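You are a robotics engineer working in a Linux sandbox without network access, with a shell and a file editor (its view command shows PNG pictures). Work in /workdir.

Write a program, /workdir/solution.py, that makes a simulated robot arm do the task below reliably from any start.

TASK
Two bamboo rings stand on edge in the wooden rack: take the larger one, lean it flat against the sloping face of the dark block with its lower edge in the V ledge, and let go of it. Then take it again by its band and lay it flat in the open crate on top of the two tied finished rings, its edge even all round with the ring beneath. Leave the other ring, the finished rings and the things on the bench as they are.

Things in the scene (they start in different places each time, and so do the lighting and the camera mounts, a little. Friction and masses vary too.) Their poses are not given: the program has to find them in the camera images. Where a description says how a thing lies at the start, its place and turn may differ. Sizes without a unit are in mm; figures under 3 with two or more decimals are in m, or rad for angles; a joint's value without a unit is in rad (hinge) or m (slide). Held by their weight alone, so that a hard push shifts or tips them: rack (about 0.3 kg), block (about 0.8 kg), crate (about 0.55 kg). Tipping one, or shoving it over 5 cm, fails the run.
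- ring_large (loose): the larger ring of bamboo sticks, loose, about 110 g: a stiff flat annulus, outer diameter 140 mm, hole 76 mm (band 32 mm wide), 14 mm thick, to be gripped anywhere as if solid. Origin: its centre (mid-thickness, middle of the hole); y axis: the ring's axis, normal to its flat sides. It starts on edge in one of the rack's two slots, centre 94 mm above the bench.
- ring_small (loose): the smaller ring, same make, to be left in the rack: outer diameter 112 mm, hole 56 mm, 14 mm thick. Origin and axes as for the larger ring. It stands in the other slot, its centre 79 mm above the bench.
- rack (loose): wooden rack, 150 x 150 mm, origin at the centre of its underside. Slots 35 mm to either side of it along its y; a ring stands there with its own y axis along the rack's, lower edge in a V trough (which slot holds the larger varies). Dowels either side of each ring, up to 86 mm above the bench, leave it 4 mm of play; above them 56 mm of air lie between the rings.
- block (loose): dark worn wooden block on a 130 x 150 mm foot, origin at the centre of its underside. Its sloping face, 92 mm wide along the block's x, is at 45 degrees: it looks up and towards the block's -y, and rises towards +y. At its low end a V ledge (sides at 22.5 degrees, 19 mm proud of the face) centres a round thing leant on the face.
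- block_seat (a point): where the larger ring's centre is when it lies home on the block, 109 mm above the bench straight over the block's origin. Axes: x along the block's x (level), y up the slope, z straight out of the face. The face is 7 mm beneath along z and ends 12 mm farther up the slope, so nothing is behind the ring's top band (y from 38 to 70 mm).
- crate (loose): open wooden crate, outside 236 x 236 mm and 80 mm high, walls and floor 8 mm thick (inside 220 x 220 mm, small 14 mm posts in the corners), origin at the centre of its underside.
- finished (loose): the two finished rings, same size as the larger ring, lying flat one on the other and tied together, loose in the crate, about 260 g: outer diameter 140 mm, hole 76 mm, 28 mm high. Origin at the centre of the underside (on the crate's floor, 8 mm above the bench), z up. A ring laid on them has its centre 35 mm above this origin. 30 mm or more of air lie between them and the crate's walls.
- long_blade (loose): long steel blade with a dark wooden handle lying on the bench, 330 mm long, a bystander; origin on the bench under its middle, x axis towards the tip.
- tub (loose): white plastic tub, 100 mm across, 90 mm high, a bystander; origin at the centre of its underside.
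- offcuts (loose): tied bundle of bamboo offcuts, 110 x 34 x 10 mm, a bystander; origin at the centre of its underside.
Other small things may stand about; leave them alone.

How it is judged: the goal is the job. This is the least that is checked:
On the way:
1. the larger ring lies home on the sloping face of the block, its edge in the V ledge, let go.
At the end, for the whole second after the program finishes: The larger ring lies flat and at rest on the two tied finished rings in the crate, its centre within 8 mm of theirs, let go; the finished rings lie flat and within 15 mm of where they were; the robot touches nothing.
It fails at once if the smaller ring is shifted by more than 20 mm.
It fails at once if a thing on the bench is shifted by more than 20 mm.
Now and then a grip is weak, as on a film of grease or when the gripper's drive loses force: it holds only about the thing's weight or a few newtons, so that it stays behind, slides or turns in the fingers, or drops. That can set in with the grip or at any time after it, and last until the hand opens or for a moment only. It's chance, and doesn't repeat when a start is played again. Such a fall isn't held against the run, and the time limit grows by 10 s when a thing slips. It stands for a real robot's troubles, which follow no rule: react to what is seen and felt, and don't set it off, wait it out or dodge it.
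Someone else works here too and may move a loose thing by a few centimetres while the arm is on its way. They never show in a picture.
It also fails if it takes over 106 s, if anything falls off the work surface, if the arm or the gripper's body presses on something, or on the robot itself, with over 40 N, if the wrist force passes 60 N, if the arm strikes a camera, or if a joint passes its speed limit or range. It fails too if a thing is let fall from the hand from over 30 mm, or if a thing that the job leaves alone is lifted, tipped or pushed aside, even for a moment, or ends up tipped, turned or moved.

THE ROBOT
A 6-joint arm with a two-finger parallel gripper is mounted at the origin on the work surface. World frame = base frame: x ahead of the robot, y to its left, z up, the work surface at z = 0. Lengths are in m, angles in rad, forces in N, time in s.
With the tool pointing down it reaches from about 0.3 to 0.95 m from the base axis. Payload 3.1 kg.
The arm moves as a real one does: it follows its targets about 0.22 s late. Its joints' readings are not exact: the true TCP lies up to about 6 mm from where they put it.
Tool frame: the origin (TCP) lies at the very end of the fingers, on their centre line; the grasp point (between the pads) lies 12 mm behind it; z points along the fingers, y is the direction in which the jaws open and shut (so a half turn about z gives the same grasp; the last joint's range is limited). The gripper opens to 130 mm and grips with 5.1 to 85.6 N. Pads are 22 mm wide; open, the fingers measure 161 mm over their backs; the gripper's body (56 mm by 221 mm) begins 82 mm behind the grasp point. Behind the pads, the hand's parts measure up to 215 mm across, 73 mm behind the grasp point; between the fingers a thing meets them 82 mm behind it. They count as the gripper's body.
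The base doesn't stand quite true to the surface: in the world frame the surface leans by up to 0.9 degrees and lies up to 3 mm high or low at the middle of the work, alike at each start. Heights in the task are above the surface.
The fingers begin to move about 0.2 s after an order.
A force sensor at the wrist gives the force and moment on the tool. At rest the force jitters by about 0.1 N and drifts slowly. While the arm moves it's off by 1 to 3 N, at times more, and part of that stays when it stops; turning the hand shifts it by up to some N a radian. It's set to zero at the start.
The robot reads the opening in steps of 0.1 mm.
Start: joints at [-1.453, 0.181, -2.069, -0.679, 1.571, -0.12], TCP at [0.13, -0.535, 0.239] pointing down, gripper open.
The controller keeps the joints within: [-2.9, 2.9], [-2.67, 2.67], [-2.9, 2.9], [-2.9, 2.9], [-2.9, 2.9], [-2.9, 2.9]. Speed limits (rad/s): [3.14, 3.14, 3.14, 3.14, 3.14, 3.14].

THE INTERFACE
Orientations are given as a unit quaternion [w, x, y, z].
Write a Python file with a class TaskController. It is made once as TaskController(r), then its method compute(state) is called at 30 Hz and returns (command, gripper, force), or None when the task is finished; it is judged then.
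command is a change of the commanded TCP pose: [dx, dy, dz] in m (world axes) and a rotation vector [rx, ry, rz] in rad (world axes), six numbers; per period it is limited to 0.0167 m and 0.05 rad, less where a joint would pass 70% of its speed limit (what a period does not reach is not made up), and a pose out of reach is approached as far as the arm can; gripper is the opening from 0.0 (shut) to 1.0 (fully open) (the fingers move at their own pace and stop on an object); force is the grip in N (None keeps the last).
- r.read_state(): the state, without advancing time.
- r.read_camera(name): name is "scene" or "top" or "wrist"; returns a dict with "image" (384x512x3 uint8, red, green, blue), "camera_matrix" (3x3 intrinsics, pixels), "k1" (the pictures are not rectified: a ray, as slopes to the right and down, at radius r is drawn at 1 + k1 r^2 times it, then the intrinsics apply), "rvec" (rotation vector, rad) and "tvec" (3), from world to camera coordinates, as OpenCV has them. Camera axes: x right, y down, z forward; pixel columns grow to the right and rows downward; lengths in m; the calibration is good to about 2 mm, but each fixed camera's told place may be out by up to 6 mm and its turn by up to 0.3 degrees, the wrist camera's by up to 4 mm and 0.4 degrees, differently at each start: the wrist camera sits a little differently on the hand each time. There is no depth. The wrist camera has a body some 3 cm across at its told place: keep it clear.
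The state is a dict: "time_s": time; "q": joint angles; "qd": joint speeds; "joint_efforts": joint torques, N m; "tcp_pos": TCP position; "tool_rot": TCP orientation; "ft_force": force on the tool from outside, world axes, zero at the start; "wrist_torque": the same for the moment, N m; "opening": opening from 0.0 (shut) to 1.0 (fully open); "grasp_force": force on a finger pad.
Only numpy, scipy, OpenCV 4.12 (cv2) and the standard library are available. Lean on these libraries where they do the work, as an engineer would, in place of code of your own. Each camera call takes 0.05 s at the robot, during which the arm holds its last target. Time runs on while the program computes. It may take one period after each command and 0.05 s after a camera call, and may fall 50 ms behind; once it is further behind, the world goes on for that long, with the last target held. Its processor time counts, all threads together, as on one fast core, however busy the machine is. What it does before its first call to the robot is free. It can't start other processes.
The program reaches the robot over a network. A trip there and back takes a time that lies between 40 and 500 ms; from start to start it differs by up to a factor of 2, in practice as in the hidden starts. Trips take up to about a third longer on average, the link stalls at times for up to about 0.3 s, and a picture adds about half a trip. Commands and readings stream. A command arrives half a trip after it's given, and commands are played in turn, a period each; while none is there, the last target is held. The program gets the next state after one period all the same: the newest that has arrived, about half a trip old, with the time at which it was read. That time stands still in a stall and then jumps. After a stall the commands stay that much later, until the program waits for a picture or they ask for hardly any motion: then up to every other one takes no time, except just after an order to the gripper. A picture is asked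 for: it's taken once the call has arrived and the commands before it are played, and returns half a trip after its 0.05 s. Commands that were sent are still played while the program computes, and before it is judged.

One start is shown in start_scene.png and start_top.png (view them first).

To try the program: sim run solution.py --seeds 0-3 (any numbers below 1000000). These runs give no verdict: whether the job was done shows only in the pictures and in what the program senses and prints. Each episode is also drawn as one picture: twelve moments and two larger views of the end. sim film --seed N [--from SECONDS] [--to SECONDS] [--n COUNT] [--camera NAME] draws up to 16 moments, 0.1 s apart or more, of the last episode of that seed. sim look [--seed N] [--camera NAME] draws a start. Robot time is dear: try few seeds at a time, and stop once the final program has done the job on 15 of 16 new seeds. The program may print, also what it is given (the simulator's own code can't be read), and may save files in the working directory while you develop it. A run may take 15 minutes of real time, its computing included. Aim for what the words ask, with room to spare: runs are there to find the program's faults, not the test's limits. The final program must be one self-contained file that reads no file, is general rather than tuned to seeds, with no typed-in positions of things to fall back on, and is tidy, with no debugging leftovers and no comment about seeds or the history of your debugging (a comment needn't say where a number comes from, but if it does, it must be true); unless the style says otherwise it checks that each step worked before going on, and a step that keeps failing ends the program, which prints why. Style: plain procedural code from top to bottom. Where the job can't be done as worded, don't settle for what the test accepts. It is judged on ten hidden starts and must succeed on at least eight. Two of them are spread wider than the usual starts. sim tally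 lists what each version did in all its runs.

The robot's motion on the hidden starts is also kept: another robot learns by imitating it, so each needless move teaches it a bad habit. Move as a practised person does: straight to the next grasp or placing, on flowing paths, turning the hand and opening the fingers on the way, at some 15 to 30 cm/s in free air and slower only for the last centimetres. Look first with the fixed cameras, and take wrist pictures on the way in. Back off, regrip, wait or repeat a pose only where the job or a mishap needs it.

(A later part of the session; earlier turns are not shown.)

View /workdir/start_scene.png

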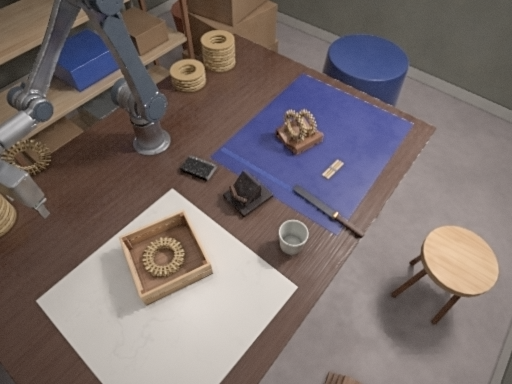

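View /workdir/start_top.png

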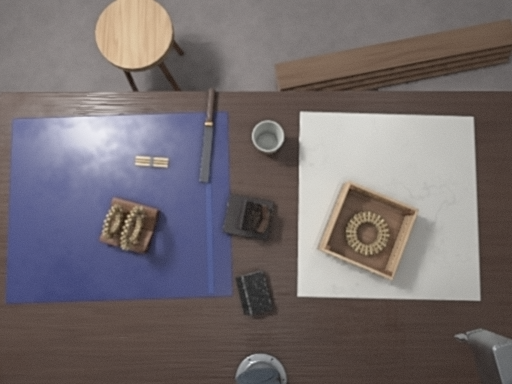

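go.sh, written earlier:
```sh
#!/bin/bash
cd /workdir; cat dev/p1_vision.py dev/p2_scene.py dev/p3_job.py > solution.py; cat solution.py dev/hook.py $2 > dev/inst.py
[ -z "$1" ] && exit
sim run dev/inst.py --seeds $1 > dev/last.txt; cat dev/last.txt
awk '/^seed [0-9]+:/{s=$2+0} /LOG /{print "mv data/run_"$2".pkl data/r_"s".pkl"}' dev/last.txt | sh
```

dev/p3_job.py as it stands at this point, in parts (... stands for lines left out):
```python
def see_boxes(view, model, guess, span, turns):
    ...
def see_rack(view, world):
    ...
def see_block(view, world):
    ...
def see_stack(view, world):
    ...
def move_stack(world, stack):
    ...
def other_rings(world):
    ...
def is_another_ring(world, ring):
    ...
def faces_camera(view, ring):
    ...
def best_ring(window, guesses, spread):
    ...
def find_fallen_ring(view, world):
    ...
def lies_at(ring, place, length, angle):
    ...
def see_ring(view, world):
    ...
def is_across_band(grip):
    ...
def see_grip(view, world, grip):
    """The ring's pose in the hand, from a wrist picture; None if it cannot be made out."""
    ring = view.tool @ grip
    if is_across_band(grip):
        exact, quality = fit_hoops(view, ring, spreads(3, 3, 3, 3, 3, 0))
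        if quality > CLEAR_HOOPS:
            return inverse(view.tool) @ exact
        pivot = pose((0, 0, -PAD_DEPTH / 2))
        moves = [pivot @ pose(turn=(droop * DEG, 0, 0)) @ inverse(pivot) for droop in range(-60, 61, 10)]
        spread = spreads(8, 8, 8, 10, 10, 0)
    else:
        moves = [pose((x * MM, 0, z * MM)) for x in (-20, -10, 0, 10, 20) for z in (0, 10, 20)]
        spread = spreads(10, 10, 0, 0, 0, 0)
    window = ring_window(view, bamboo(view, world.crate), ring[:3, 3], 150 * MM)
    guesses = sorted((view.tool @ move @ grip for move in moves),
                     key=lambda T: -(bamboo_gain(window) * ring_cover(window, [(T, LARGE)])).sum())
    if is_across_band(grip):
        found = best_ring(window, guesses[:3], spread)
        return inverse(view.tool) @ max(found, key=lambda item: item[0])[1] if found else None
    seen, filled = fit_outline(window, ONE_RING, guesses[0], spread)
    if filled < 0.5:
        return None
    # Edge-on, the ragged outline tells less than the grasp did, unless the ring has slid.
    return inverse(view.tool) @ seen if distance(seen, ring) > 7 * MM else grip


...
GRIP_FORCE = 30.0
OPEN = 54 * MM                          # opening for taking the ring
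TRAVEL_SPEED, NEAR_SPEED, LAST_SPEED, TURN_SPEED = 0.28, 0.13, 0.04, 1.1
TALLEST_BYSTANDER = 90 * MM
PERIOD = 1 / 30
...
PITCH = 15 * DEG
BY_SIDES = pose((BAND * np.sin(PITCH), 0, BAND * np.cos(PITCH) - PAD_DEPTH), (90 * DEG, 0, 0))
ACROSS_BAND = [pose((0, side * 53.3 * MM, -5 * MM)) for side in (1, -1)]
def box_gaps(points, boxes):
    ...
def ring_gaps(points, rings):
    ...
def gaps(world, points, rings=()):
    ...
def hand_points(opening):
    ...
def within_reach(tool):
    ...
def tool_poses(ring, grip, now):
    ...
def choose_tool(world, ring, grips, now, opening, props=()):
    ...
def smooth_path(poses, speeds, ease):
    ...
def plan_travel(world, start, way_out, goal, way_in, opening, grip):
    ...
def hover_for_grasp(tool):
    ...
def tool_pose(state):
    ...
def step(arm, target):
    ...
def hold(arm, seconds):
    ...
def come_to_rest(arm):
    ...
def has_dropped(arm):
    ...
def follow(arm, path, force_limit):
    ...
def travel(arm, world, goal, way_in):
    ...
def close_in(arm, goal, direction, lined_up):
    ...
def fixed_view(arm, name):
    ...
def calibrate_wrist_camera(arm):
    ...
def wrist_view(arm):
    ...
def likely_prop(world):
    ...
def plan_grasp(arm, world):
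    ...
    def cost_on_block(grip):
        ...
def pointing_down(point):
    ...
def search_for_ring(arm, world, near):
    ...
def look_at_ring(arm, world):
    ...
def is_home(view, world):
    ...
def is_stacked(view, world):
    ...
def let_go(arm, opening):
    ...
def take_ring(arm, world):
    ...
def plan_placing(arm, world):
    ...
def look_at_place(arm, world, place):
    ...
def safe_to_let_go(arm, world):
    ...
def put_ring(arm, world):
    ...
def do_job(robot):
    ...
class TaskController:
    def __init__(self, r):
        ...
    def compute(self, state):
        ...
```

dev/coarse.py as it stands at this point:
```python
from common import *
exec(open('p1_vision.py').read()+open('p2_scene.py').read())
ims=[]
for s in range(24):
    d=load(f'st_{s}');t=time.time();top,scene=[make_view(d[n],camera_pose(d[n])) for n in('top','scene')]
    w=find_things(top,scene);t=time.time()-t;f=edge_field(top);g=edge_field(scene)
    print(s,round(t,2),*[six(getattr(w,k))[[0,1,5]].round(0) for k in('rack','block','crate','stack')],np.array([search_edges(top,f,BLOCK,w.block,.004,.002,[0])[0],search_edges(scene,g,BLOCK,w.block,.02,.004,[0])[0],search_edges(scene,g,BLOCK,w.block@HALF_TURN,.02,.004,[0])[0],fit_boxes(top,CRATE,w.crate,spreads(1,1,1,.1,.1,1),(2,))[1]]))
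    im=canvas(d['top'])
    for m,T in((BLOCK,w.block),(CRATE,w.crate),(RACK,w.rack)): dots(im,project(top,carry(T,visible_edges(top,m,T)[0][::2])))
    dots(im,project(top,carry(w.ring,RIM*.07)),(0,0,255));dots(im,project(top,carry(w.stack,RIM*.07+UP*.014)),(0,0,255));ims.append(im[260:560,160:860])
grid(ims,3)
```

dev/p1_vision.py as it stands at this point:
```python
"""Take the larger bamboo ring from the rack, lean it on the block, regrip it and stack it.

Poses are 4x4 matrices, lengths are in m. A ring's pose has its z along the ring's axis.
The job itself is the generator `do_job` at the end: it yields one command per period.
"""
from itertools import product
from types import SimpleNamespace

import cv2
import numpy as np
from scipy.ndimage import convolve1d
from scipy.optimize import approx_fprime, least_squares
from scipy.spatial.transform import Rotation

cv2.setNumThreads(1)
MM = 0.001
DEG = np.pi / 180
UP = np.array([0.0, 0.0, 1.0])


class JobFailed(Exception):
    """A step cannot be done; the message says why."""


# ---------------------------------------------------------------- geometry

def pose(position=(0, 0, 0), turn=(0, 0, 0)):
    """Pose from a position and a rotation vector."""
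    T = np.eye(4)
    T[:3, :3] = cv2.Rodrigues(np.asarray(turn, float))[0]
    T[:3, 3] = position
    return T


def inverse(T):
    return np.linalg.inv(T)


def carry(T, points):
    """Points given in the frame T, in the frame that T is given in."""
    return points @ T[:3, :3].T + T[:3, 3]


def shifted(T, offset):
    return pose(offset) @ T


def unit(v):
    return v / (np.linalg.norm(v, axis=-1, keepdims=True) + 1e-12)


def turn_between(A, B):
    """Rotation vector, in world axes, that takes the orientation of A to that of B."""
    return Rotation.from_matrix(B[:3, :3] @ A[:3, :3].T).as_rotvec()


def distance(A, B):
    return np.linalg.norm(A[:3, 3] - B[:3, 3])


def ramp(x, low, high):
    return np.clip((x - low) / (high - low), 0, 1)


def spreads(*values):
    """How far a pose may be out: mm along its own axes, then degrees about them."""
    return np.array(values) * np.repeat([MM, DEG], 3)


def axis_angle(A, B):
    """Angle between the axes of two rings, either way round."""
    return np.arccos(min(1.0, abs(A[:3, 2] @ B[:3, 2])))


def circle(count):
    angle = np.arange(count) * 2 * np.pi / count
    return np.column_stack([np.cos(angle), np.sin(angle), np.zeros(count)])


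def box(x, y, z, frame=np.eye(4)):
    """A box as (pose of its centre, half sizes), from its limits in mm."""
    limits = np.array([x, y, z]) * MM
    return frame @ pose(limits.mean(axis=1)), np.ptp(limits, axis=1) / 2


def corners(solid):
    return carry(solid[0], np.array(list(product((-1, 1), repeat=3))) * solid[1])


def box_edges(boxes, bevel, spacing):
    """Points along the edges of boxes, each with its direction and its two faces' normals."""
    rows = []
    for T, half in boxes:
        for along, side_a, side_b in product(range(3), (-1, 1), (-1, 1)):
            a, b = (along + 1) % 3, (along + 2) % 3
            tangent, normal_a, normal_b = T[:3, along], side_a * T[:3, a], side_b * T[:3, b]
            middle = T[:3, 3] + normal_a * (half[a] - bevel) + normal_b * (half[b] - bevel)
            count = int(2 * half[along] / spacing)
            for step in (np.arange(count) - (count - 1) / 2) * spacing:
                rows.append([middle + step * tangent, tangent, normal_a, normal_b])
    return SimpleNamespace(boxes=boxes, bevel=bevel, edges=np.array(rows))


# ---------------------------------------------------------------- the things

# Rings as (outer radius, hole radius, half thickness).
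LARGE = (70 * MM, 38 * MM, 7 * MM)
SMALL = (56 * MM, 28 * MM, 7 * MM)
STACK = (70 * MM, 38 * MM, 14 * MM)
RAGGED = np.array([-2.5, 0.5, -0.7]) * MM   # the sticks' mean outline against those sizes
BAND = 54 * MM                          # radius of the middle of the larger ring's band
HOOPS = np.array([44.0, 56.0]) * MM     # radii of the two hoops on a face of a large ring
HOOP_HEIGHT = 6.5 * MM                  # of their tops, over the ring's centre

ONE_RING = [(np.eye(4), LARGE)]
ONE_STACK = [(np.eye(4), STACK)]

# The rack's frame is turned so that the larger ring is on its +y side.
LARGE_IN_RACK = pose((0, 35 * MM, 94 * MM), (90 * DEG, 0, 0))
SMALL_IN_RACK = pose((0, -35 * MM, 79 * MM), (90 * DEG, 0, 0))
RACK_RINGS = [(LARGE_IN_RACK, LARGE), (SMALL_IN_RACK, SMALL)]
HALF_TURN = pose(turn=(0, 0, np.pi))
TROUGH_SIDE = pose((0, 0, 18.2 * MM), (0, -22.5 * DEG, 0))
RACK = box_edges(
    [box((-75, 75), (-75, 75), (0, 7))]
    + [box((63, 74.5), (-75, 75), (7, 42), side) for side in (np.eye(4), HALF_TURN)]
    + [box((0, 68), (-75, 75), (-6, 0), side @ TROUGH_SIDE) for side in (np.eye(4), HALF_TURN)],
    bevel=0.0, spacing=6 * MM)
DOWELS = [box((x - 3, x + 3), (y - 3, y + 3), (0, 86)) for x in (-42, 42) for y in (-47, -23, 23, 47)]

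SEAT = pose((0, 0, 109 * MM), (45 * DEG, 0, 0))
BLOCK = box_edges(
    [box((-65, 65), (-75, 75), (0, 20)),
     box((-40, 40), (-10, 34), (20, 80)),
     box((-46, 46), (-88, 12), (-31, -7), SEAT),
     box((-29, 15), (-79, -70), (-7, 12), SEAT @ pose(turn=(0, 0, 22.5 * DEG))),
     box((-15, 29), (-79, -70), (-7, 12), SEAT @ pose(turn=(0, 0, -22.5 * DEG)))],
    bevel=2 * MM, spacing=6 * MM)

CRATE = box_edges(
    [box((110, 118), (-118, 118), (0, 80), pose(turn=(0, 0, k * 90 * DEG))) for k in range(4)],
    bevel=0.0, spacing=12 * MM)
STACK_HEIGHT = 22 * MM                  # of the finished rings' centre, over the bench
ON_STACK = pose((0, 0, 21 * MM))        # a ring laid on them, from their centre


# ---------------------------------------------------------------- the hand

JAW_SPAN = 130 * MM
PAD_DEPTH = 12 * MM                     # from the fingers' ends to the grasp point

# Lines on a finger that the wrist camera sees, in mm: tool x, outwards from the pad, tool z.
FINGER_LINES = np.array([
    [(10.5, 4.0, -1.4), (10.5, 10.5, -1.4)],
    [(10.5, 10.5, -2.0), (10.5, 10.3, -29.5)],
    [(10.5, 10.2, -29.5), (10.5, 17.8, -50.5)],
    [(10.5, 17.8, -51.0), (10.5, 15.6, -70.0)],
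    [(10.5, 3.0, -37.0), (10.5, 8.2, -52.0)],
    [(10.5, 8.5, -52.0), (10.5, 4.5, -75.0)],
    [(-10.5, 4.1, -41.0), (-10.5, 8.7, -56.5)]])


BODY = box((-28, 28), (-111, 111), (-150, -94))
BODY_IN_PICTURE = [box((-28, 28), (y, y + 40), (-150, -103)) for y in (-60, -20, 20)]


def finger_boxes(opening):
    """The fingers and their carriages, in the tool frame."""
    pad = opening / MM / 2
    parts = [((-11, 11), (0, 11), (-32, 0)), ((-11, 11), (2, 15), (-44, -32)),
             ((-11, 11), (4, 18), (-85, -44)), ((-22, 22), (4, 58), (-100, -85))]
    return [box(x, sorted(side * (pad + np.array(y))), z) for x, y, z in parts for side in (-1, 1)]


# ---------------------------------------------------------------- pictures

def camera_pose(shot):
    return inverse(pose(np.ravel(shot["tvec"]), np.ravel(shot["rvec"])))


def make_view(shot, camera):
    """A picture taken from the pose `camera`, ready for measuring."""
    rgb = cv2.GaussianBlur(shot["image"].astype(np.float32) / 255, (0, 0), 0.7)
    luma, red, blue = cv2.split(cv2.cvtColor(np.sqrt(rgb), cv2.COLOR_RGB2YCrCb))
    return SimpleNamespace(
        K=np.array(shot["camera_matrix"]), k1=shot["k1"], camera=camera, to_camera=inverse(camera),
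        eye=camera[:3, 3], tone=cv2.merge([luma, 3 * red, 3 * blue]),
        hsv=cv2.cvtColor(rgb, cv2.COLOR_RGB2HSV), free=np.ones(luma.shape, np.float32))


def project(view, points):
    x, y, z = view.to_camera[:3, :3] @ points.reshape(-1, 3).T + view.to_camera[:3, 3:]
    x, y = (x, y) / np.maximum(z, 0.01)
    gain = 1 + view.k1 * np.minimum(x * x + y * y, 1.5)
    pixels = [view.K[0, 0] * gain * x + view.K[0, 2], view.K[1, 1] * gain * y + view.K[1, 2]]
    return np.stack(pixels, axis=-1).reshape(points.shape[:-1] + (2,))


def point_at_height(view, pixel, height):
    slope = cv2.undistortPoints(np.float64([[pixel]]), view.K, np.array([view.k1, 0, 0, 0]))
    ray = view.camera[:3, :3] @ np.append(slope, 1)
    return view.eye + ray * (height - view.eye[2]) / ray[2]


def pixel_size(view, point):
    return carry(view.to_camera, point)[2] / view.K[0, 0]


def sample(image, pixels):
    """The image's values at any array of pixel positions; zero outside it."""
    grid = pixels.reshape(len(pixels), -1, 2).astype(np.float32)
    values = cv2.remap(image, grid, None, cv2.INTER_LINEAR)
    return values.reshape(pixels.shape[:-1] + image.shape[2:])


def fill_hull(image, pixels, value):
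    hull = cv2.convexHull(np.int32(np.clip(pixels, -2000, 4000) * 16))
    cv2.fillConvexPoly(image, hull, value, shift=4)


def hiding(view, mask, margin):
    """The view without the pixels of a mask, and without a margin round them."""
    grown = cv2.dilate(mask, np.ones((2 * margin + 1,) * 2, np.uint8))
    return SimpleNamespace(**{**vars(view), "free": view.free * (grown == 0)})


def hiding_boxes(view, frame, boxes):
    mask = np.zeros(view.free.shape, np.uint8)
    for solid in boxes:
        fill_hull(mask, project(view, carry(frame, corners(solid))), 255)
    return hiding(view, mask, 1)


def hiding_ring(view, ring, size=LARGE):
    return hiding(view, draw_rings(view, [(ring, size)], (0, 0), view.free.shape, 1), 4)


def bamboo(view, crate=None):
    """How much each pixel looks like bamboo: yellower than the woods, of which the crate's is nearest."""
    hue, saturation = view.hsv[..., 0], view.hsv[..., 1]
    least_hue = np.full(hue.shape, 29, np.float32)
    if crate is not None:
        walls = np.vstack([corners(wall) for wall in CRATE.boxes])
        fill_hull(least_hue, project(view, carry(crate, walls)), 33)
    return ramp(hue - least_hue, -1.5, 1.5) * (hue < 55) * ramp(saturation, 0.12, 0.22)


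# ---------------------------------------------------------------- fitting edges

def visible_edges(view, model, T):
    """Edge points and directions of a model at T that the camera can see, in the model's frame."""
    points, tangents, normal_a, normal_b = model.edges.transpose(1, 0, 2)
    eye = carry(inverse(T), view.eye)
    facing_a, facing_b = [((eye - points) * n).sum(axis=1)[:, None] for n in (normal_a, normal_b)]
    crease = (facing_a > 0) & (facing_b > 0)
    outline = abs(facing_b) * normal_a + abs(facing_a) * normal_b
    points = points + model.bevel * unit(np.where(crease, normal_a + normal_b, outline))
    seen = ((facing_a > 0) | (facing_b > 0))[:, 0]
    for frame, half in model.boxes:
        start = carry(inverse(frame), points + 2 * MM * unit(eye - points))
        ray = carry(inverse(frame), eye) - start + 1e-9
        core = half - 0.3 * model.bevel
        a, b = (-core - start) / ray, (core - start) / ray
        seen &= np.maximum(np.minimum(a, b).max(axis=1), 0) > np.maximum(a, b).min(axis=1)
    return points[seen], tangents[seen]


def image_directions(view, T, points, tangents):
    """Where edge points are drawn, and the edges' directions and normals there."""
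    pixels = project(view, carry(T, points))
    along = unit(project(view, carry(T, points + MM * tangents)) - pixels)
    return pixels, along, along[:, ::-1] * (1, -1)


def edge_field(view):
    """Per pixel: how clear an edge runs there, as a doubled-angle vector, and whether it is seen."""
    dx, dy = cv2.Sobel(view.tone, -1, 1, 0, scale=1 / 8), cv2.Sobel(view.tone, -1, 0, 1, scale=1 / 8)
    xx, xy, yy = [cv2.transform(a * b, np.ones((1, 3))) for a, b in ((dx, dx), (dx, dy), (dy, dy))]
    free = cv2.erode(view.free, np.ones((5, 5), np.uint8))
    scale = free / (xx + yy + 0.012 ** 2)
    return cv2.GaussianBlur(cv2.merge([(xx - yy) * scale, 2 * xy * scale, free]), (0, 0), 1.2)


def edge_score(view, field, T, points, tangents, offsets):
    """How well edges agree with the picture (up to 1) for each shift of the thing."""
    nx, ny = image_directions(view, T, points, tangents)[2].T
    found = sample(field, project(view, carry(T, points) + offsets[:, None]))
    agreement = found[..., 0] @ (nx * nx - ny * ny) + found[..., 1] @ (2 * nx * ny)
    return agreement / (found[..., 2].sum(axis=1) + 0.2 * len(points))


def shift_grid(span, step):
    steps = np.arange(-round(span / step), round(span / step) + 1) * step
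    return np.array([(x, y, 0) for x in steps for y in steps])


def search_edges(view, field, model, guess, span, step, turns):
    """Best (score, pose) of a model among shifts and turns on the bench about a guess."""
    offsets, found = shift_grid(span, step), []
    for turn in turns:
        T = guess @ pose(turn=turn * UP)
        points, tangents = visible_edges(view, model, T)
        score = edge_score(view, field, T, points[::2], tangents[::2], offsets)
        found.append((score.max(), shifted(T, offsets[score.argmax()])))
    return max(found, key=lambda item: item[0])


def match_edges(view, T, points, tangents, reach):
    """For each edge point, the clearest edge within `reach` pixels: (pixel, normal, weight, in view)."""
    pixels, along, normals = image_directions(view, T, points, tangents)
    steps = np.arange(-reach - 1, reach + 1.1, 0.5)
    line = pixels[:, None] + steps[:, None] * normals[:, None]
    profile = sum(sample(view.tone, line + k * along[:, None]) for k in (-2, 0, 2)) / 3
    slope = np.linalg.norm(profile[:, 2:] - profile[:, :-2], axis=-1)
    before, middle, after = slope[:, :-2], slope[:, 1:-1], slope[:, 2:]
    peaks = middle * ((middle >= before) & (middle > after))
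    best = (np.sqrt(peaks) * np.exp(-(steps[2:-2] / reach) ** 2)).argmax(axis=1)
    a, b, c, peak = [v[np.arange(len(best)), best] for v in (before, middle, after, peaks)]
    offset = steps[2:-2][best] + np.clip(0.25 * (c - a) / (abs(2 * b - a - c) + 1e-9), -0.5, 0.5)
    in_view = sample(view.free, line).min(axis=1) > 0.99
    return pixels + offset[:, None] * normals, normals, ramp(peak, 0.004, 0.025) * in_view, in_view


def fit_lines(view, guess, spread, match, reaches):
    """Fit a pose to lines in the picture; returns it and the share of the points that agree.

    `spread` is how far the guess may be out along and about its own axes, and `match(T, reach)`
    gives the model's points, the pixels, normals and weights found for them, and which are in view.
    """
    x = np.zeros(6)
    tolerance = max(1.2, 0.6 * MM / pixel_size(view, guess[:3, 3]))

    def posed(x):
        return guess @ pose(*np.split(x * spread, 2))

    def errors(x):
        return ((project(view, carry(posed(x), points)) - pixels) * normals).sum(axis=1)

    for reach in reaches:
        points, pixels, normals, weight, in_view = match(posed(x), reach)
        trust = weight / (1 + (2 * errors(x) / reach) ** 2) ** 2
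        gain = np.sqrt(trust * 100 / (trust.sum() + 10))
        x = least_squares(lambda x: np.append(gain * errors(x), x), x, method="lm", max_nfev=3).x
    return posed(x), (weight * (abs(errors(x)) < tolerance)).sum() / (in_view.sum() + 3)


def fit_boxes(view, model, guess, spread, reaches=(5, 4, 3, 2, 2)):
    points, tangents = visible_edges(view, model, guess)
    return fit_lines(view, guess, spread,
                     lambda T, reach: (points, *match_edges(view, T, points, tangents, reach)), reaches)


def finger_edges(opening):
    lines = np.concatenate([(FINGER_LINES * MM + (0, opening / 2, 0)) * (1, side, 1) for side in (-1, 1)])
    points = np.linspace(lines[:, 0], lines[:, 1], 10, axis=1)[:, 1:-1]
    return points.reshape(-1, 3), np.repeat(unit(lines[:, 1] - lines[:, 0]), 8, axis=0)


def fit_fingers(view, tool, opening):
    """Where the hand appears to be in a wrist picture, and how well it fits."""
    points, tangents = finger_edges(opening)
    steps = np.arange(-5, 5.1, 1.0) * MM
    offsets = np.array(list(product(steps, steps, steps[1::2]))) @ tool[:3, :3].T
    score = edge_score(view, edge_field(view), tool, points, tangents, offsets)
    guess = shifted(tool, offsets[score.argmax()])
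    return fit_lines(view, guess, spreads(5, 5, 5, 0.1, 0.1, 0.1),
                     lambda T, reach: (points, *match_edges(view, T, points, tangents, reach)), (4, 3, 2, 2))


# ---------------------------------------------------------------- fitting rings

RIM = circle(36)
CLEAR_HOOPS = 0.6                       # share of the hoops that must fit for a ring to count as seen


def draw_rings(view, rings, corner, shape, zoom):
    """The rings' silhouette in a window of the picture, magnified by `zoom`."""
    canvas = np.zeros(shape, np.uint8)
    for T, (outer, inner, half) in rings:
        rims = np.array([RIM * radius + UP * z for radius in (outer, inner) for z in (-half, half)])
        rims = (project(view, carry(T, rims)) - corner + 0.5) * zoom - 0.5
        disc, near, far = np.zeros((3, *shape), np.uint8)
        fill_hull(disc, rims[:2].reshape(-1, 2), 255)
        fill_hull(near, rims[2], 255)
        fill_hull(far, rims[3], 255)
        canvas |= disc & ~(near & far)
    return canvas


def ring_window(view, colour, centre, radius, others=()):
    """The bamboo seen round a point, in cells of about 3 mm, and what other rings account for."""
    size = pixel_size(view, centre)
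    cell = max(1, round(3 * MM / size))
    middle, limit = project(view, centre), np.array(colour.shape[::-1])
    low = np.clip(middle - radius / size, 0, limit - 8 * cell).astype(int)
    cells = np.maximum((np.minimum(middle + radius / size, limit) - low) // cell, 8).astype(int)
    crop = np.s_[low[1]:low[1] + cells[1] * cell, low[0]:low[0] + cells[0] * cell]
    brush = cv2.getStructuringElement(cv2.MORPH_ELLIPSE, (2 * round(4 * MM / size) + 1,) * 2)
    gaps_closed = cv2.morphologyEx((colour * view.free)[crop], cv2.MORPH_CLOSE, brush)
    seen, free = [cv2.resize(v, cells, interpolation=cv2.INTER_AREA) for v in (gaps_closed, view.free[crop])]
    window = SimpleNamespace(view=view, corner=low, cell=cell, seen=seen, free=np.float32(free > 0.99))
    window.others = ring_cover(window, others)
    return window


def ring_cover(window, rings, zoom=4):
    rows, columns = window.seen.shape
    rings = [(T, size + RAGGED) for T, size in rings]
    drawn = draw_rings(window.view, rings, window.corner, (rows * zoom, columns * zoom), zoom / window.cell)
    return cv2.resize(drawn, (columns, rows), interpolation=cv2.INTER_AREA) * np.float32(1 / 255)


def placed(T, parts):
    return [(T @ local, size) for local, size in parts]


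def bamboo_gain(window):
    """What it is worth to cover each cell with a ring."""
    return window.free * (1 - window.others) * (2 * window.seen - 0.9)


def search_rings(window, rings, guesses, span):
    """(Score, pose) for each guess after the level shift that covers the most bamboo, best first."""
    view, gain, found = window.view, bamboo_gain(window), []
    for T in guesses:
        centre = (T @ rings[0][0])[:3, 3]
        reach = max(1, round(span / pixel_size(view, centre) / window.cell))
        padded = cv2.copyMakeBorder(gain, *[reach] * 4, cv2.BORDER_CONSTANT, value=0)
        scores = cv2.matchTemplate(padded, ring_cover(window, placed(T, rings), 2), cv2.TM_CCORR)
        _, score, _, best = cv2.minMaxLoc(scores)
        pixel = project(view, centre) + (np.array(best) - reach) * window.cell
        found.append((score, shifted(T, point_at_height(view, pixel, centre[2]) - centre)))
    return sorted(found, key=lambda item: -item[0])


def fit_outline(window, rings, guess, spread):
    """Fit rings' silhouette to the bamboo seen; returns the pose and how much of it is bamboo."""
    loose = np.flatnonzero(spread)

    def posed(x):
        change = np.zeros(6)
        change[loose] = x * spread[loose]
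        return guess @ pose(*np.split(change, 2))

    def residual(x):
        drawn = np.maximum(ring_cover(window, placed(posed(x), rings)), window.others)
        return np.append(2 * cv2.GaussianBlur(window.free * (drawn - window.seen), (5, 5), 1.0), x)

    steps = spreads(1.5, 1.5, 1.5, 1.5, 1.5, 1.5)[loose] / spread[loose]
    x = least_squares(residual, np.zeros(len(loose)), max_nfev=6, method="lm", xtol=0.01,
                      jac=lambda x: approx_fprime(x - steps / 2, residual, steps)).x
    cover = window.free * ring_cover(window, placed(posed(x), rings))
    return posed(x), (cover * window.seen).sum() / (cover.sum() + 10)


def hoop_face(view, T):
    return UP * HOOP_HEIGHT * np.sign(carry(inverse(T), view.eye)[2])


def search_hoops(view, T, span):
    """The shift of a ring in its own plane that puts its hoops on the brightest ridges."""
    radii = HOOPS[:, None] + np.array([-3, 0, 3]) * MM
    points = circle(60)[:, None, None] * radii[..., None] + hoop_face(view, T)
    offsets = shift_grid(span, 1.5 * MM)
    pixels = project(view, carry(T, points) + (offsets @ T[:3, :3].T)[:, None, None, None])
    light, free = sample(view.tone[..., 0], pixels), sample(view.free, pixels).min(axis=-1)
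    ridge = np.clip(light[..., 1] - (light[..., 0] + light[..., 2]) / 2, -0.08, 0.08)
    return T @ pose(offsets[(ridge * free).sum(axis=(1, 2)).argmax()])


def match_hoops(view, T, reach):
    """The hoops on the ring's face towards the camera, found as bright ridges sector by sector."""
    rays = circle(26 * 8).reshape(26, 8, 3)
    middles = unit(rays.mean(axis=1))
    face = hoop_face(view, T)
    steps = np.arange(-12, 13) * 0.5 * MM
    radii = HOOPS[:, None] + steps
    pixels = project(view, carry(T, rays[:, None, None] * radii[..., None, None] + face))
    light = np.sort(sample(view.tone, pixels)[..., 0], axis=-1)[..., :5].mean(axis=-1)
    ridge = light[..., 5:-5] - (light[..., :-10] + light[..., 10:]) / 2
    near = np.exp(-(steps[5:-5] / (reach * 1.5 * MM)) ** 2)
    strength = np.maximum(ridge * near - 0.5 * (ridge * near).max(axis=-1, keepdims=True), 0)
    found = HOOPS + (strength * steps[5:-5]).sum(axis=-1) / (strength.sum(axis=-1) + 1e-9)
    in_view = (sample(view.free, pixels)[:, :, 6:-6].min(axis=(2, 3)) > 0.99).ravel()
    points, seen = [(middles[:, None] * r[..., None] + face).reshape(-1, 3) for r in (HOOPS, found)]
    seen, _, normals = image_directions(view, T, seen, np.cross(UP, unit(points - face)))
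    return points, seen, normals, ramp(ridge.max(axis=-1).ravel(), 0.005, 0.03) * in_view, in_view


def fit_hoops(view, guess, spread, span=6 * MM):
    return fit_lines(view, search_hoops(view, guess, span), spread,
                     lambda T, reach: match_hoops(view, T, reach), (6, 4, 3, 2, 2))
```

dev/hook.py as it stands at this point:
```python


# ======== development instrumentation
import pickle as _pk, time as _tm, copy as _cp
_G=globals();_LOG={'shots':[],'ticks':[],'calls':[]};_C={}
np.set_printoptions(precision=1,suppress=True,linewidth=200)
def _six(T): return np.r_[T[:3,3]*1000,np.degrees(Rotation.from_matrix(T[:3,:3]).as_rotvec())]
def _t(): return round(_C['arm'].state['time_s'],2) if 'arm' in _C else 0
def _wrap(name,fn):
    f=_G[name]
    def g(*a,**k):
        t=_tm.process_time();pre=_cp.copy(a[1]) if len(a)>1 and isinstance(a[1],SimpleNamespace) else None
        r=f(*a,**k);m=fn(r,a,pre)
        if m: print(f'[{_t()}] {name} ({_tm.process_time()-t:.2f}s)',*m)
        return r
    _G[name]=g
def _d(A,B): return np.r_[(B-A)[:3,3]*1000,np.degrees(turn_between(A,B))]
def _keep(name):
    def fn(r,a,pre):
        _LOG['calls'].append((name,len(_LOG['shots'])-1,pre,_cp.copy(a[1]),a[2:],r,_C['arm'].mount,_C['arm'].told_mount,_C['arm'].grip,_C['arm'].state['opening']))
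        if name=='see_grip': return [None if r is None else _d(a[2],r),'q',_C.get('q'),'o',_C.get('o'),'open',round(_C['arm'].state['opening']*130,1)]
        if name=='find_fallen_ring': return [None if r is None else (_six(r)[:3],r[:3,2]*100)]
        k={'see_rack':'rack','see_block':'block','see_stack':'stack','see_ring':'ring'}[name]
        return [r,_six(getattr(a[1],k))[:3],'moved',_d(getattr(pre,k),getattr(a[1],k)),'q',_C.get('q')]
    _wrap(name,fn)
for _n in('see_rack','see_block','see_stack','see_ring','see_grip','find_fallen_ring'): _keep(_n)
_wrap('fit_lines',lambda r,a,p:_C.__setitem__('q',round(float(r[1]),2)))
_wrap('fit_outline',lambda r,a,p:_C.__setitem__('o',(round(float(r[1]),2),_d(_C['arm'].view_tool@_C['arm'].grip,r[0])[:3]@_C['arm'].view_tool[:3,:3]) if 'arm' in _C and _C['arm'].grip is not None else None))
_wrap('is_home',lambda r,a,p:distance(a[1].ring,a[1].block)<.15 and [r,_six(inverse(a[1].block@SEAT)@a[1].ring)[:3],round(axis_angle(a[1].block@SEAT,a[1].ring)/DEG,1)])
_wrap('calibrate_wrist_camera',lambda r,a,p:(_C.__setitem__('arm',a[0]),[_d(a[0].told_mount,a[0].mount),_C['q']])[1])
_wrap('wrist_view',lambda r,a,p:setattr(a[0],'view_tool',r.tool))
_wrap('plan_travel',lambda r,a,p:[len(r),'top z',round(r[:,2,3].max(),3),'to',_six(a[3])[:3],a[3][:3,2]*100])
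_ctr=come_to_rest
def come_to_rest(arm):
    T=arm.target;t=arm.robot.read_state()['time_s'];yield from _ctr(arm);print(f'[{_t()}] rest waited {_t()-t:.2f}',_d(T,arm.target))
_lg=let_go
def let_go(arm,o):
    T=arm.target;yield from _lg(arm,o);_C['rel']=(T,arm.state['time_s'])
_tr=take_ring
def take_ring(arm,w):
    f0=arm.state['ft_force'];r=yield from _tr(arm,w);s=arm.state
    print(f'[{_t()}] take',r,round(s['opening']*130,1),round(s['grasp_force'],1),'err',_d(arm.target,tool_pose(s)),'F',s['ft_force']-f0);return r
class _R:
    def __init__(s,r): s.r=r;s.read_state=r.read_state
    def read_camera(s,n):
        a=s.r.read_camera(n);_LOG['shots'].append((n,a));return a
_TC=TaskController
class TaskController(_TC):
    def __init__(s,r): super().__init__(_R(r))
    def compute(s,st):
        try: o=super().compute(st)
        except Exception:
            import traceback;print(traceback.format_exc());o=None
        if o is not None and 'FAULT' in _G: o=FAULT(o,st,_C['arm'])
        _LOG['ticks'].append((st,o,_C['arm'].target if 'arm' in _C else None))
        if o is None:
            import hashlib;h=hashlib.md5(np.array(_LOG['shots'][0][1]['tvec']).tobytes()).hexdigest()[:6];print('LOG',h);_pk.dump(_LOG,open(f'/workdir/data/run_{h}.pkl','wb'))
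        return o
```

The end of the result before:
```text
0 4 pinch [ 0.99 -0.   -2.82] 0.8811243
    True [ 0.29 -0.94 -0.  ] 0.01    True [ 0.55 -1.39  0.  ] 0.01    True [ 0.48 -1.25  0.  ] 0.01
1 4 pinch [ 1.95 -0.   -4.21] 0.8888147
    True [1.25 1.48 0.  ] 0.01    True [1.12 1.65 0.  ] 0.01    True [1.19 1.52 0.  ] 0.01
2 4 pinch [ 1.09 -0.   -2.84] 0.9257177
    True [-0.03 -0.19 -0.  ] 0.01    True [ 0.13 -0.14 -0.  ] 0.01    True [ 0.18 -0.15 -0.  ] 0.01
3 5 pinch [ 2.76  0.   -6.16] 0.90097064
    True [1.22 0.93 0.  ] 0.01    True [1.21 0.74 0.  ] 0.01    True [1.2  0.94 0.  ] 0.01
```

```bash
cd /workdir/dev; export OMP_NUM_THREADS=1; python3 - <<'E'
s=open('p3_job.py').read()
s=s.replace("seen, filled = fit_outline(window, ONE_RING, guesses[0], spread)","seen, filled = fit_outline(window, RING_EDGE_ON, guesses[0], spread)")
open('p3_job.py','w').write(s)
s=open('p1_vision.py').read()
s=s.replace("ONE_STACK = ","RING_EDGE_ON = [(np.eye(4), np.add(LARGE, (1.2 * MM, 0, 0)))]   # the longer sticks make its ends\nONE_STACK = ")
open('p1_vision.py','w').write(s)
E
cat > brief.sh <<'E'
grep -v -e plan_travel -e 'rest waited' -e see_ring.*True.*XX -e calibrate -e printed: -e drawn -e LOG -e see_rack.*True | sed 's/peaks (forces smoothed over 0.04 s; joint_speed as a share of its limit)//; s/array//g'
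E
./go.sh 2,4,5,6,7,8,9,10 | sh brief.sh
```

```text
seed 2: ran (28.62 s, 1.09 s of it while the program computed)
  : {'wrist_N': 11.35, 'joint_speed': 0.38}; upsets: ['block was moved 19 mm at 11.5 s']
    [6.74] see_ring (0.08s) True [579.  329.5  93.5] moved [-7.6  2.6 -0.5 -0.1  0.3 -0.8] q 0.72
    [8.61] take True 13.9 30.0 err [ 0.3  0.6 -0.2  0.1 -0.   0.1] F [ 0.1  0.6 -0.3]
    [11.38] see_grip (0.01s) [0. 0. 0. 0. 0. 0.] q 0.72 o (0.93, ([0., 0., 0.])) open 13.9
    [11.38] see_block (0.04s) True [504.2  97.8  -1.8] moved [-8.9  4.  -1.8 -0.4  0.2 -0.7] q 0.81
    [13.12] see_grip (0.02s) [0. 0. 0. 0. 0. 0.] q 0.81 o (0.92, ([-0.1,  0. , -1. ])) open 13.9
    [13.12] see_block (0.04s) True [519.4  88.4  -1.9] moved [15.2 -9.5 -0.1  0.1 -0.4 -1.4] q 0.59
    [14.68] see_grip (0.02s) [0. 0. 0. 0. 0. 0.] q 0.59 o (0.92, ([ 0.2,  0. , -0.4])) open 13.9
    [14.68] see_block (0.03s) True [519.8  88.9  -1.2] moved [ 0.3  0.6  0.8 -0.   0.3  0.6] q 0.81
    [16.35] see_grip (0.02s) [0. 0. 0. 0. 0. 0.] q 0.81 o (0.93, ([-0.2,  0. , -0.9])) open 13.9
    [16.35] see_block (0.04s) True [519.6  89.1  -1.1] moved [-0.2  0.1  0.   0.2  0.1  0. ] q 0.82
    [19.87] see_ring (0.02s) True [521.4  91.8 111. ] moved [ 1.6  1.9  1.3 -0.2 -0.4 -0.4] q 0.89
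    [19.87] is_home (0.00s) True [1.5 3.9 0.6] 0.7
    The ring lies home on the block.
    [21.54] take True 33.3 29.7 err [-0.3  1.1 -0.4  0.1  0.   0. ] F [-0.2  0.3  0.4]
    [23.98] see_grip (0.02s) [-1.5  0.9  3.7 -2.3 -5.5 -0. ] q 0.67 o (0.93, ([-0.2,  0. , -0.9])) open 31.8
    [23.98] see_stack (0.03s) True [ 566.  -181.1   21.6] moved [-6.   6.2 -0.4  0.  -0.   0. ] q 0.77
    [27.11] see_ring (0.02s) True [ 568.1 -182.5   43.9] moved [ 2.1 -1.4  0.1 -0.1  0.1 -0. ] q 0.93
    The ring lies on the finished rings, 2.9 mm off their centre.
seed 4: ran (29.02 s, 1.02 s of it while the program computed)
  : {'wrist_N': 16.26, 'joint_speed': 0.33}
    [6.96] see_ring (0.07s) True [485.2 331.3  93.4] moved [-3.6  0.5 -0.6  0.1 -0.2  1.2] q 0.76
    [8.78] take True 13.9 30.5 err [ 0.3  0.7 -0.3  0.1 -0.   0.1] F [ 2.2 -2.  -2.3]
    [11.7] see_grip (0.01s) [0. 0. 0. 0. 0. 0.] q 0.76 o (0.93, ([ 0.9, -0. , -2.7])) open 13.9
    [11.7] see_block (0.03s) True [606.5   7.9  -1.2] moved [-0.   3.3 -1.3  0.2  0.2 -1.1] q 0.67
    [13.4] see_grip (0.02s) [ 1.6 -0.  -8.8  0.   0.  -0. ] q 0.67 o (0.94, ([ 1.6, -0. , -8.8])) open 13.9
    [13.4] see_block (0.03s) True [606.5   6.9  -3.1] moved [ 0.  -1.  -1.9 -0.2 -0.  -0.2] q 0.71
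    [14.97] see_grip (0.02s) [0. 0. 0. 0. 0. 0.] q 0.71 o (0.9, ([-0.9,  0. , -0.1])) open 13.9
    [14.97] see_block (0.03s) True [606.7   7.5  -2.1] moved [ 0.2  0.6  1.   0.  -0.1 -0.2] q 0.72
    [16.6] see_grip (0.02s) [0. 0. 0. 0. 0. 0.] q 0.72 o (0.92, ([-0.4,  0. , -6.2])) open 13.9
    [16.6] see_block (0.03s) True [605.9   5.   -3. ] moved [-0.8 -2.4 -0.9 -0.   0.2  0.7] q 0.7
    [19.97] see_ring (0.03s) True [608.7   5.8 109.4] moved [ 2.  -1.8  0.6 -2.3 -0.2  0.3] q 0.93
    [19.97] is_home (0.00s) True [2.4 2.5 2.3] 2.3
    The ring lies home on the block.
    [21.68] take True 32.3 30.0 err [-0.6  0.1 -0.9  0.1  0.2 -0.2] F [-0.3  0.   0. ]
    [24.27] see_grip (0.02s) [-0.5  0.2 -0.6  0.5 -0.8  0. ] q 0.88 o (0.92, ([-0.4,  0. , -6.2])) open 32.2
    [24.27] see_stack (0.03s) True [ 443.2 -260.1   21.6] moved [ 2.8 -0.3 -0.3  0.1 -0.   0. ] q 0.79
    [27.5] see_ring (0.02s) True [ 442.6 -260.9   44.4] moved [-0.6 -0.7  0.6 -0.  -0.  -0. ] q 0.93
    The ring lies on the finished rings, 2.0 mm off their centre.
seed 5: ran (29.55 s, 0.96 s of it while the program computed)
  : {'wrist_N': 24.84, 'joint_speed': 0.3}
    [6.65] see_ring (0.08s) True [584.8 357.5  93.4] moved [-2.   5.6 -0.6  0.  -0.2 -2.3] q 0.61
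    [8.42] take True 13.9 30.4 err [-0.1  1.3 -0.3  0.1 -0.   0.1] F [ 1.3 -1.7 -2.2]
    [11.64] see_grip (0.02s) [ 18.   -0.  -15.1   0.   -0.   -0. ] q 0.61 o (0.85, ([ 18. ,  -0. , -15.1])) open 13.9
    [11.64] see_block (0.04s) True [427.8  -8.2   0.1] moved [-0.6  3.4  0.2  0.2  0.4  2.8] q 0.7
    [13.38] see_grip (0.02s) [-17.8  -0.   -1.9  -0.    0.    0. ] q 0.7 o (0.9, ([-17.8,  -0. ,  -1.9])) open 14.1
    [13.38] see_block (0.03s) True [425.1 -17.    0.4] moved [-2.7 -8.8  0.3 -0.3  0.2  3. ] q 0.66
    Met something with 22 N; giving way.
    [16.23] see_grip (0.02s) [-0.7 -0.  19.  -0.  -0.   0. ] q 0.66 o (0.9, ([-0.7,  0. , 19. ])) open 13.9
    [16.23] see_block (0.03s) True [424.5 -18.7   1.6] moved [-0.6 -1.8  1.3  0.4  0.2 -0.5] q 0.71
    [17.66] see_grip (0.02s) [0. 0. 0. 0. 0. 0.] q 0.71 o (0.92, ([ 1.3,  0. , -0.2])) open 13.9
    [17.66] see_block (0.03s) True [423.1 -19.6   0. ] moved [-1.4 -0.9 -1.6  0.1  0.1 -0.1] q 0.67
    [20.94] see_ring (0.03s) True [426.5 -18.2 111.3] moved [ 0.5  0.8 -1.2 -0.7  0.   0.2] q 0.93
    [20.94] is_home (0.00s) True [2.1 2.8 0.5] 0.9
    The ring lies home on the block.
    [22.62] take True 33.1 29.3 err [-0.2  0.7 -0.6  0.2  0.1 -0.2] F [-0.9  1.   2.2]
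    [25.01] see_grip (0.02s) [-0.7  0.9 -0.8 -0.8 -0.8  0. ] q 0.8 o (0.92, ([ 1.3,  0. , -0.2])) open 33.0
    [25.01] see_stack (0.02s) True [ 554.3 -275.3   21.5] moved [ 2.6  3.8 -0.4  0.1 -0.   0. ] q 0.79
    [28.06] see_ring (0.03s) True [ 554.3 -276.3   44.3] moved [-0.1 -1.   0.6 -0.   0.4  0. ] q 0.93
    The ring lies on the finished rings, 2.1 mm off their centre.
seed 6: ran (27.57 s, 0.83 s of it while the program computed)
  : {'wrist_N': 7.44, 'joint_speed': 0.31}
    [7.47] see_ring (0.08s) True [477.  436.5  93.7] moved [-5.5  2.4 -0.3 -0.9  0.   2.3] q 0.75
    [9.36] take True 13.9 30.2 err [ 0.2  0.4 -0.1  0.  -0.   0.1] F [-2.   0.2  2.7]
    [13.08] see_grip (0.02s) [0. 0. 0. 0. 0. 0.] q 0.75 o (0.88, ([ 1.5, -0. , -2.3])) open 13.9
    [13.08] see_block (0.04s) True [446.7 -48.4  -1.5] moved [-3.3  5.8 -1.4 -0.3  0.1  3.1] q 0.72
    [14.91] see_grip (0.01s) [0. 0. 0. 0. 0. 0.] q 0.72 o (0.9, ([ 1.6, -0. , -2.5])) open 13.9
    [14.91] see_block (0.03s) True [446.  -49.5  -2.4] moved [-0.6 -1.1 -1.  -0.2  0.2 -0.5] q 0.75
    [18.48] see_ring (0.02s) True [449.2 -47.9 112. ] moved [ 2.5 -0.3  2.5 -0.1 -1.4 -1.3] q 0.93
    [18.48] see_block (0.02s) True [449.5 -50.   -0.2] moved [ 3.5 -0.5  2.2 -0.1  0.  -0.1] q 0.55
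    [18.48] is_home (0.02s) True [-0.6  3.1  1.5] 1.6
    The ring lies home on the block.
    [20.34] take True 32.9 28.8 err [-0.7  0.1 -0.9  0.2  0.2 -0.3] F [-0.1  0.8 -0.4]
    [22.87] see_grip (0.02s) [ 0.3 -0.2  0.6  0.9 -0.1 -0. ] q 0.88 o (0.9, ([ 1.6, -0. , -2.5])) open 32.9
    [22.87] see_stack (0.03s) True [ 640.5 -222.    21.9] moved [ 0.5  8.  -0.3  0.  -0.   0. ] q 0.77
    [26.07] see_ring (0.02s) True [ 640.8 -222.8   42.6] moved [ 0.3 -0.8 -1.5  0.7 -0.   0. ] q 0.93
    The ring lies on the finished rings, 0.9 mm off their centre.
seed 7: ran (26.84 s, 1.15 s of it while the program computed)
  : {'wrist_N': 3.26, 'joint_speed': 0.33}
    [6.89] see_ring (0.08s) True [443.6 248.1  94. ] moved [-5.1  3.7 -0.  -0.  -0.3 -0.3] q 0.84
    [8.78] take True 13.9 29.9 err [-0.3  0.7 -0.4  0.2  0.1  0.1] F [-0.6  0.8  0.3]
    [11.81] see_grip (0.02s) [0. 0. 0. 0. 0. 0.] q 0.84 o (0.89, ([ 0.8, -0. , -0.6])) open 13.9
    [11.81] see_block (0.04s) True [553.6 -71.   -1.2] moved [-3.8  5.9 -1.2  0.3 -0.   0.1] q 0.73
    [13.54] see_grip (0.02s) [0. 0. 0. 0. 0. 0.] q 0.73 o (0.89, ([ 1.8, -0. , -3.4])) open 13.9
    [13.54] see_block (0.04s) True [553.  -71.3  -2.1] moved [-0.6 -0.3 -1.  -0.1  0.2  0.4] q 0.81
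    [17.08] see_ring (0.02s) True [556.  -70.2 110.4] moved [ 2.5  1.1  0.7 -1.  -0.3 -0.3] q 0.91
    [17.08] see_block (0.02s) True [555.6 -71.4  -1. ] moved [ 2.6 -0.1  1.1  0.2 -0.2 -0. ] q 0.7
    [17.08] is_home (0.02s) True [0.4 3.2 0.3] 1.3
    The ring lies home on the block.
    [18.88] take True 32.5 28.4 err [-0.   0.1 -0.6  0.2 -0.1 -0.1] F [-0.3  0.2  1.5]
    [21.49] see_grip (0.02s) [ 0.  -0.   0.2  0.5 -0.2 -0. ] q 0.91 o (0.89, ([ 1.8, -0. , -3.4])) open 32.3
    [21.49] see_stack (0.03s) True [ 552.  -361.    21.8] moved [-2.3  7.  -0.4  0.  -0.   0. ] q 0.77
    [25.3] see_ring (0.02s) True [ 551.2 -361.3   43.1] moved [-0.8 -0.3 -1.   0.4  0.3  0. ] q 0.93
    The ring lies on the finished rings, 0.9 mm off their centre.
seed 8: ran (36.39 s, 1.29 s of it while the program computed)
  : {'wrist_N': 5.71, 'joint_speed': 0.33}; upsets: ['block was moved 16 mm at 12.4 s']
    [6.81] see_ring (0.07s) True [407.5 422.5  93.6] moved [-0.8  4.5 -0.4  0.1 -0.1  1.3] q 0.69
    [8.57] take True 13.9 30.0 err [-0.4  1.6 -0.4  0.2  0.2 -0. ] F [-0.4  0.6  0.7]
    [11.54] see_grip (0.01s) [0. 0. 0. 0. 0. 0.] q 0.69 o (0.9, ([ 0.2, -0. , -1.4])) open 13.9
    [11.54] see_block (0.04s) True [496.9  38.7   0.1] moved [-0.8  8.4  0.1 -0.3  0.4  0.6] q 0.75
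    [13.22] see_grip (0.01s) [0. 0. 0. 0. 0. 0.] q 0.75 o (0.89, ([-0.9, -0. ,  0.1])) open 13.9
    [13.22] see_block (0.03s) True [503.4  51.1  -2. ] moved [ 6.5 12.3 -2.1  0.4 -0.5 -0.1] q 0.56
    [14.64] see_grip (0.01s) [0. 0. 0. 0. 0. 0.] q 0.56 o (0.89, ([-0.5,  0. , -0.6])) open 13.9
    [14.64] see_block (0.03s) True [501.4  63.6  -1.8] moved [-1.9 12.5  0.2  0.1 -0.2  0. ] q 0.69
    [16.22] see_grip (0.02s) [0. 0. 0. 0. 0. 0.] q 0.69 o (0.89, ([-0.2,  0. , -4.6])) open 13.9
    [16.22] see_block (0.03s) True [501.4  63.3  -2.1] moved [-0.  -0.4 -0.3 -0.   0.1  0.2] q 0.74
    [19.58] see_ring (0.02s) True [503.7  65.4 109.8] moved [ 2.7  2.   0.7 -1.  -0.4 -0.3] q 0.89
    [19.58] see_block (0.02s) True [502.   65.4  -0.5] moved [ 0.6  2.2  1.6 -0.1  0.   0.1] q 0.61
    [19.58] is_home (0.02s) True [1.8 0.8 1. ] 1.2
    The ring lies home on the block.
    [21.31] take True 32.3 27.6 err [ 0.1  0.1 -0.3  0.2 -0.1 -0.1] F [-0.1  0.   1.2]
    [23.75] see_grip (0.02s) [-0.3  0.5 -0.8  0.2 -0.5  0. ] q 0.88 o (0.89, ([-0.2,  0. , -4.6])) open 32.2
    [23.75] see_stack (0.03s) False [ 531.3 -237.1   22.4] moved [0. 0. 0. 0. 0. 0.] q 0.5
    [25.03] see_grip (0.02s) [-0.3  0.   0.6  0.7 -1.   0. ] q 0.88 o (0.89, ([-0.2,  0. , -4.6])) open 32.2
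    [25.03] see_stack (0.03s) True [ 540.6 -216.7   23.5] moved [ 9.2 20.4  1.1  0.   0.   0. ] q 0.64
    [28.82] see_ring (0.03s) True [ 541.4 -215.8   43.1] moved [ 0.8  0.8 -2.5  0.4  0.5 -0. ] q 0.93
    [30.51] take True 32.2 28.0 err [ 0.5 -1.1  0.1 -0.1 -0.1 -0. ] F [ 0.2 -0.2 -0. ]
    [32.01] see_grip (0.02s) [-0.3 -1.4 -0.2  0.2  0.7  0. ] q 0.9 o None open 32.2
    [32.01] see_stack (0.03s) True [ 532.7 -226.8   22.8] moved [-0.8 -0.4 -0.7 -0.  -0.   0. ] q 0.77
    [34.9] see_ring (0.02s) True [ 533.7 -227.    43.7] moved [ 0.9 -0.2 -1.3  0.8 -0.3 -0. ] q 0.93
    The ring lies on the finished rings, 1.0 mm off their centre.
seed 9: ran (27.29 s, 1.07 s of it while the program computed)
  : {'wrist_N': 13.4, 'joint_speed': 0.33}; upsets: ['block was moved 22 mm at 11.3 s']
    [6.18] see_ring (0.08s) True [461.4 207.5  95.2] moved [-7.4 -0.4  1.2  0.   0.   0.3] q 0.65
    [8.01] take True 13.9 30.2 err [-0.4  0.6 -0.7  0.1  0.1  0.1] F [ 1.1 -1.1 -1.1]
    [10.43] see_grip (0.02s) [0. 0. 0. 0. 0. 0.] q 0.65 o (0.9, ([-1.3,  0. , -2.4])) open 13.9
    [10.43] see_block (0.04s) True [502.9  36.6   0.2] moved [-9.7  1.1  0.2  0.1  0.3 -0. ] q 0.69
    [12.1] see_grip (0.01s) [0. 0. 0. 0. 0. 0.] q 0.69 o (0.89, ([-1. ,  0. , -1.6])) open 13.9
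    [12.1] see_block (0.24s) True [482.6  24.6  -1.1] moved [-20.3 -12.   -1.3  -0.2   0.1   0. ] q 0.7
    [13.81] see_grip (0.01s) [0. 0. 0. 0. 0. 0.] q 0.7 o (0.9, ([-1.6, -0. , -0.3])) open 13.9
    [13.81] see_block (0.03s) True [484.   25.4  -0.3] moved [ 1.4  0.8  0.8 -0.3 -0.2 -0.3] q 0.7
    [15.33] see_grip (0.01s) [0. 0. 0. 0. 0. 0.] q 0.7 o (0.89, ([-0.9,  0. , -1.6])) open 13.9
    [15.33] see_block (0.03s) True [484.   25.   -0.5] moved [-0.  -0.4 -0.2 -0.1 -0.  -0. ] q 0.66
    [18.65] see_ring (0.02s) True [486.9  26.5 110.7] moved [ 2.6  0.2  0.1  0.1 -0.1 -0.1] q 0.93
    [18.65] is_home (0.00s) True [2.6 1.6 1.5] 0.2
    The ring lies home on the block.
    [20.32] take True 32.5 29.0 err [-0.4  0.3 -0.7  0.2  0.1 -0.1] F [ 1.3  0.4 -1.9]
    [22.7] see_grip (0.02s) [-0.6  0.6 -0.8 -1.  -0.8 -0. ] q 0.9 o (0.89, ([-0.9,  0. , -1.6])) open 32.2
    [22.7] see_stack (0.03s) True [ 577.5 -222.1   22. ] moved [-6.4  2.6  0.   0.  -0.   0. ] q 0.77
    [25.84] see_ring (0.02s) True [ 577.6 -223.6   43.9] moved [ 0.1 -1.4 -0.3 -0.3 -0.  -0. ] q 0.93
    The ring lies on the finished rings, 1.7 mm off their centre.
seed 10: ran (22.6 s, 0.78 s of it while the program computed)
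  : {'wrist_N': 42.98, 'joint_speed': 0.24}
    [6.52] see_ring (0.07s) True [590.7 351.6  92.8] moved [-5.2  0.7 -1.2  0.4 -0.3 -1.6] q 0.83
    [8.28] take True 13.9 30.0 err [ 0.4  0.8 -0.4  0.1 -0.   0.1] F [-0.5  1.7  0.3]
    [10.95] see_grip (0.02s) [0. 0. 0. 0. 0. 0.] q 0.83 o (0.92, ([ 0.9,  0. , -2. ])) open 13.9
    [10.95] see_block (0.03s) True [485.2  61.   -1.1] moved [-5.4  0.5 -1.1  0.5  0.1  0.6] q 0.77
    [12.53] see_grip (0.02s) [  1.3   0.  -14.8   0.   -0.    0. ] q 0.77 o (0.92, ([  1.3,   0. , -14.8])) open 13.9
    [12.53] see_block (0.04s) True [485.3  59.9  -2.8] moved [ 0.  -1.1 -1.6 -0.2 -0.1  0.5] q 0.67
    [13.95] see_grip (0.02s) [0. 0. 0. 0. 0. 0.] q 0.67 o (0.89, ([-0.4,  0. ,  6.6])) open 13.9
    [13.95] see_block (0.04s) True [485.8  61.   -1.3] moved [ 0.5  1.1  1.5  0.5 -0.1 -0.2] q 0.71
    [15.41] see_grip (0.02s) [0. 0. 0. 0. 0. 0.] q 0.71 o (0.92, ([-0.6, -0. ,  2.3])) open 14.0
    [15.41] see_block (0.03s) True [483.6  49.7  -1.7] moved [ -2.2 -11.3  -0.4   0.1   0.1  -0.7] q 0.66
    Met something with 22 N; giving way.
    [18.15] see_grip (0.02s) [0. 0. 0. 0. 0. 0.] q 0.66 o (0.89, ([-0.7, -0. ,  4.8])) open 13.9
    [18.15] see_block (0.03s) True [486.1  49.1  -1.5] moved [ 2.5 -0.6  0.2 -0.1  0.4 -0.5] q 0.67
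    [19.62] see_grip (0.02s) [0. 0. 0. 0. 0. 0.] q 0.67 o (0.92, ([-0.9, -0. ,  1.7])) open 14.0
    [19.62] see_block (0.03s) True [485.   37.4  -2.6] moved [ -1.  -11.7  -1.    0.    0.1  -0.7] q 0.72
    Met something with 28 N; giving way.
    Stopped: the ring cannot be put down.
8 run
```

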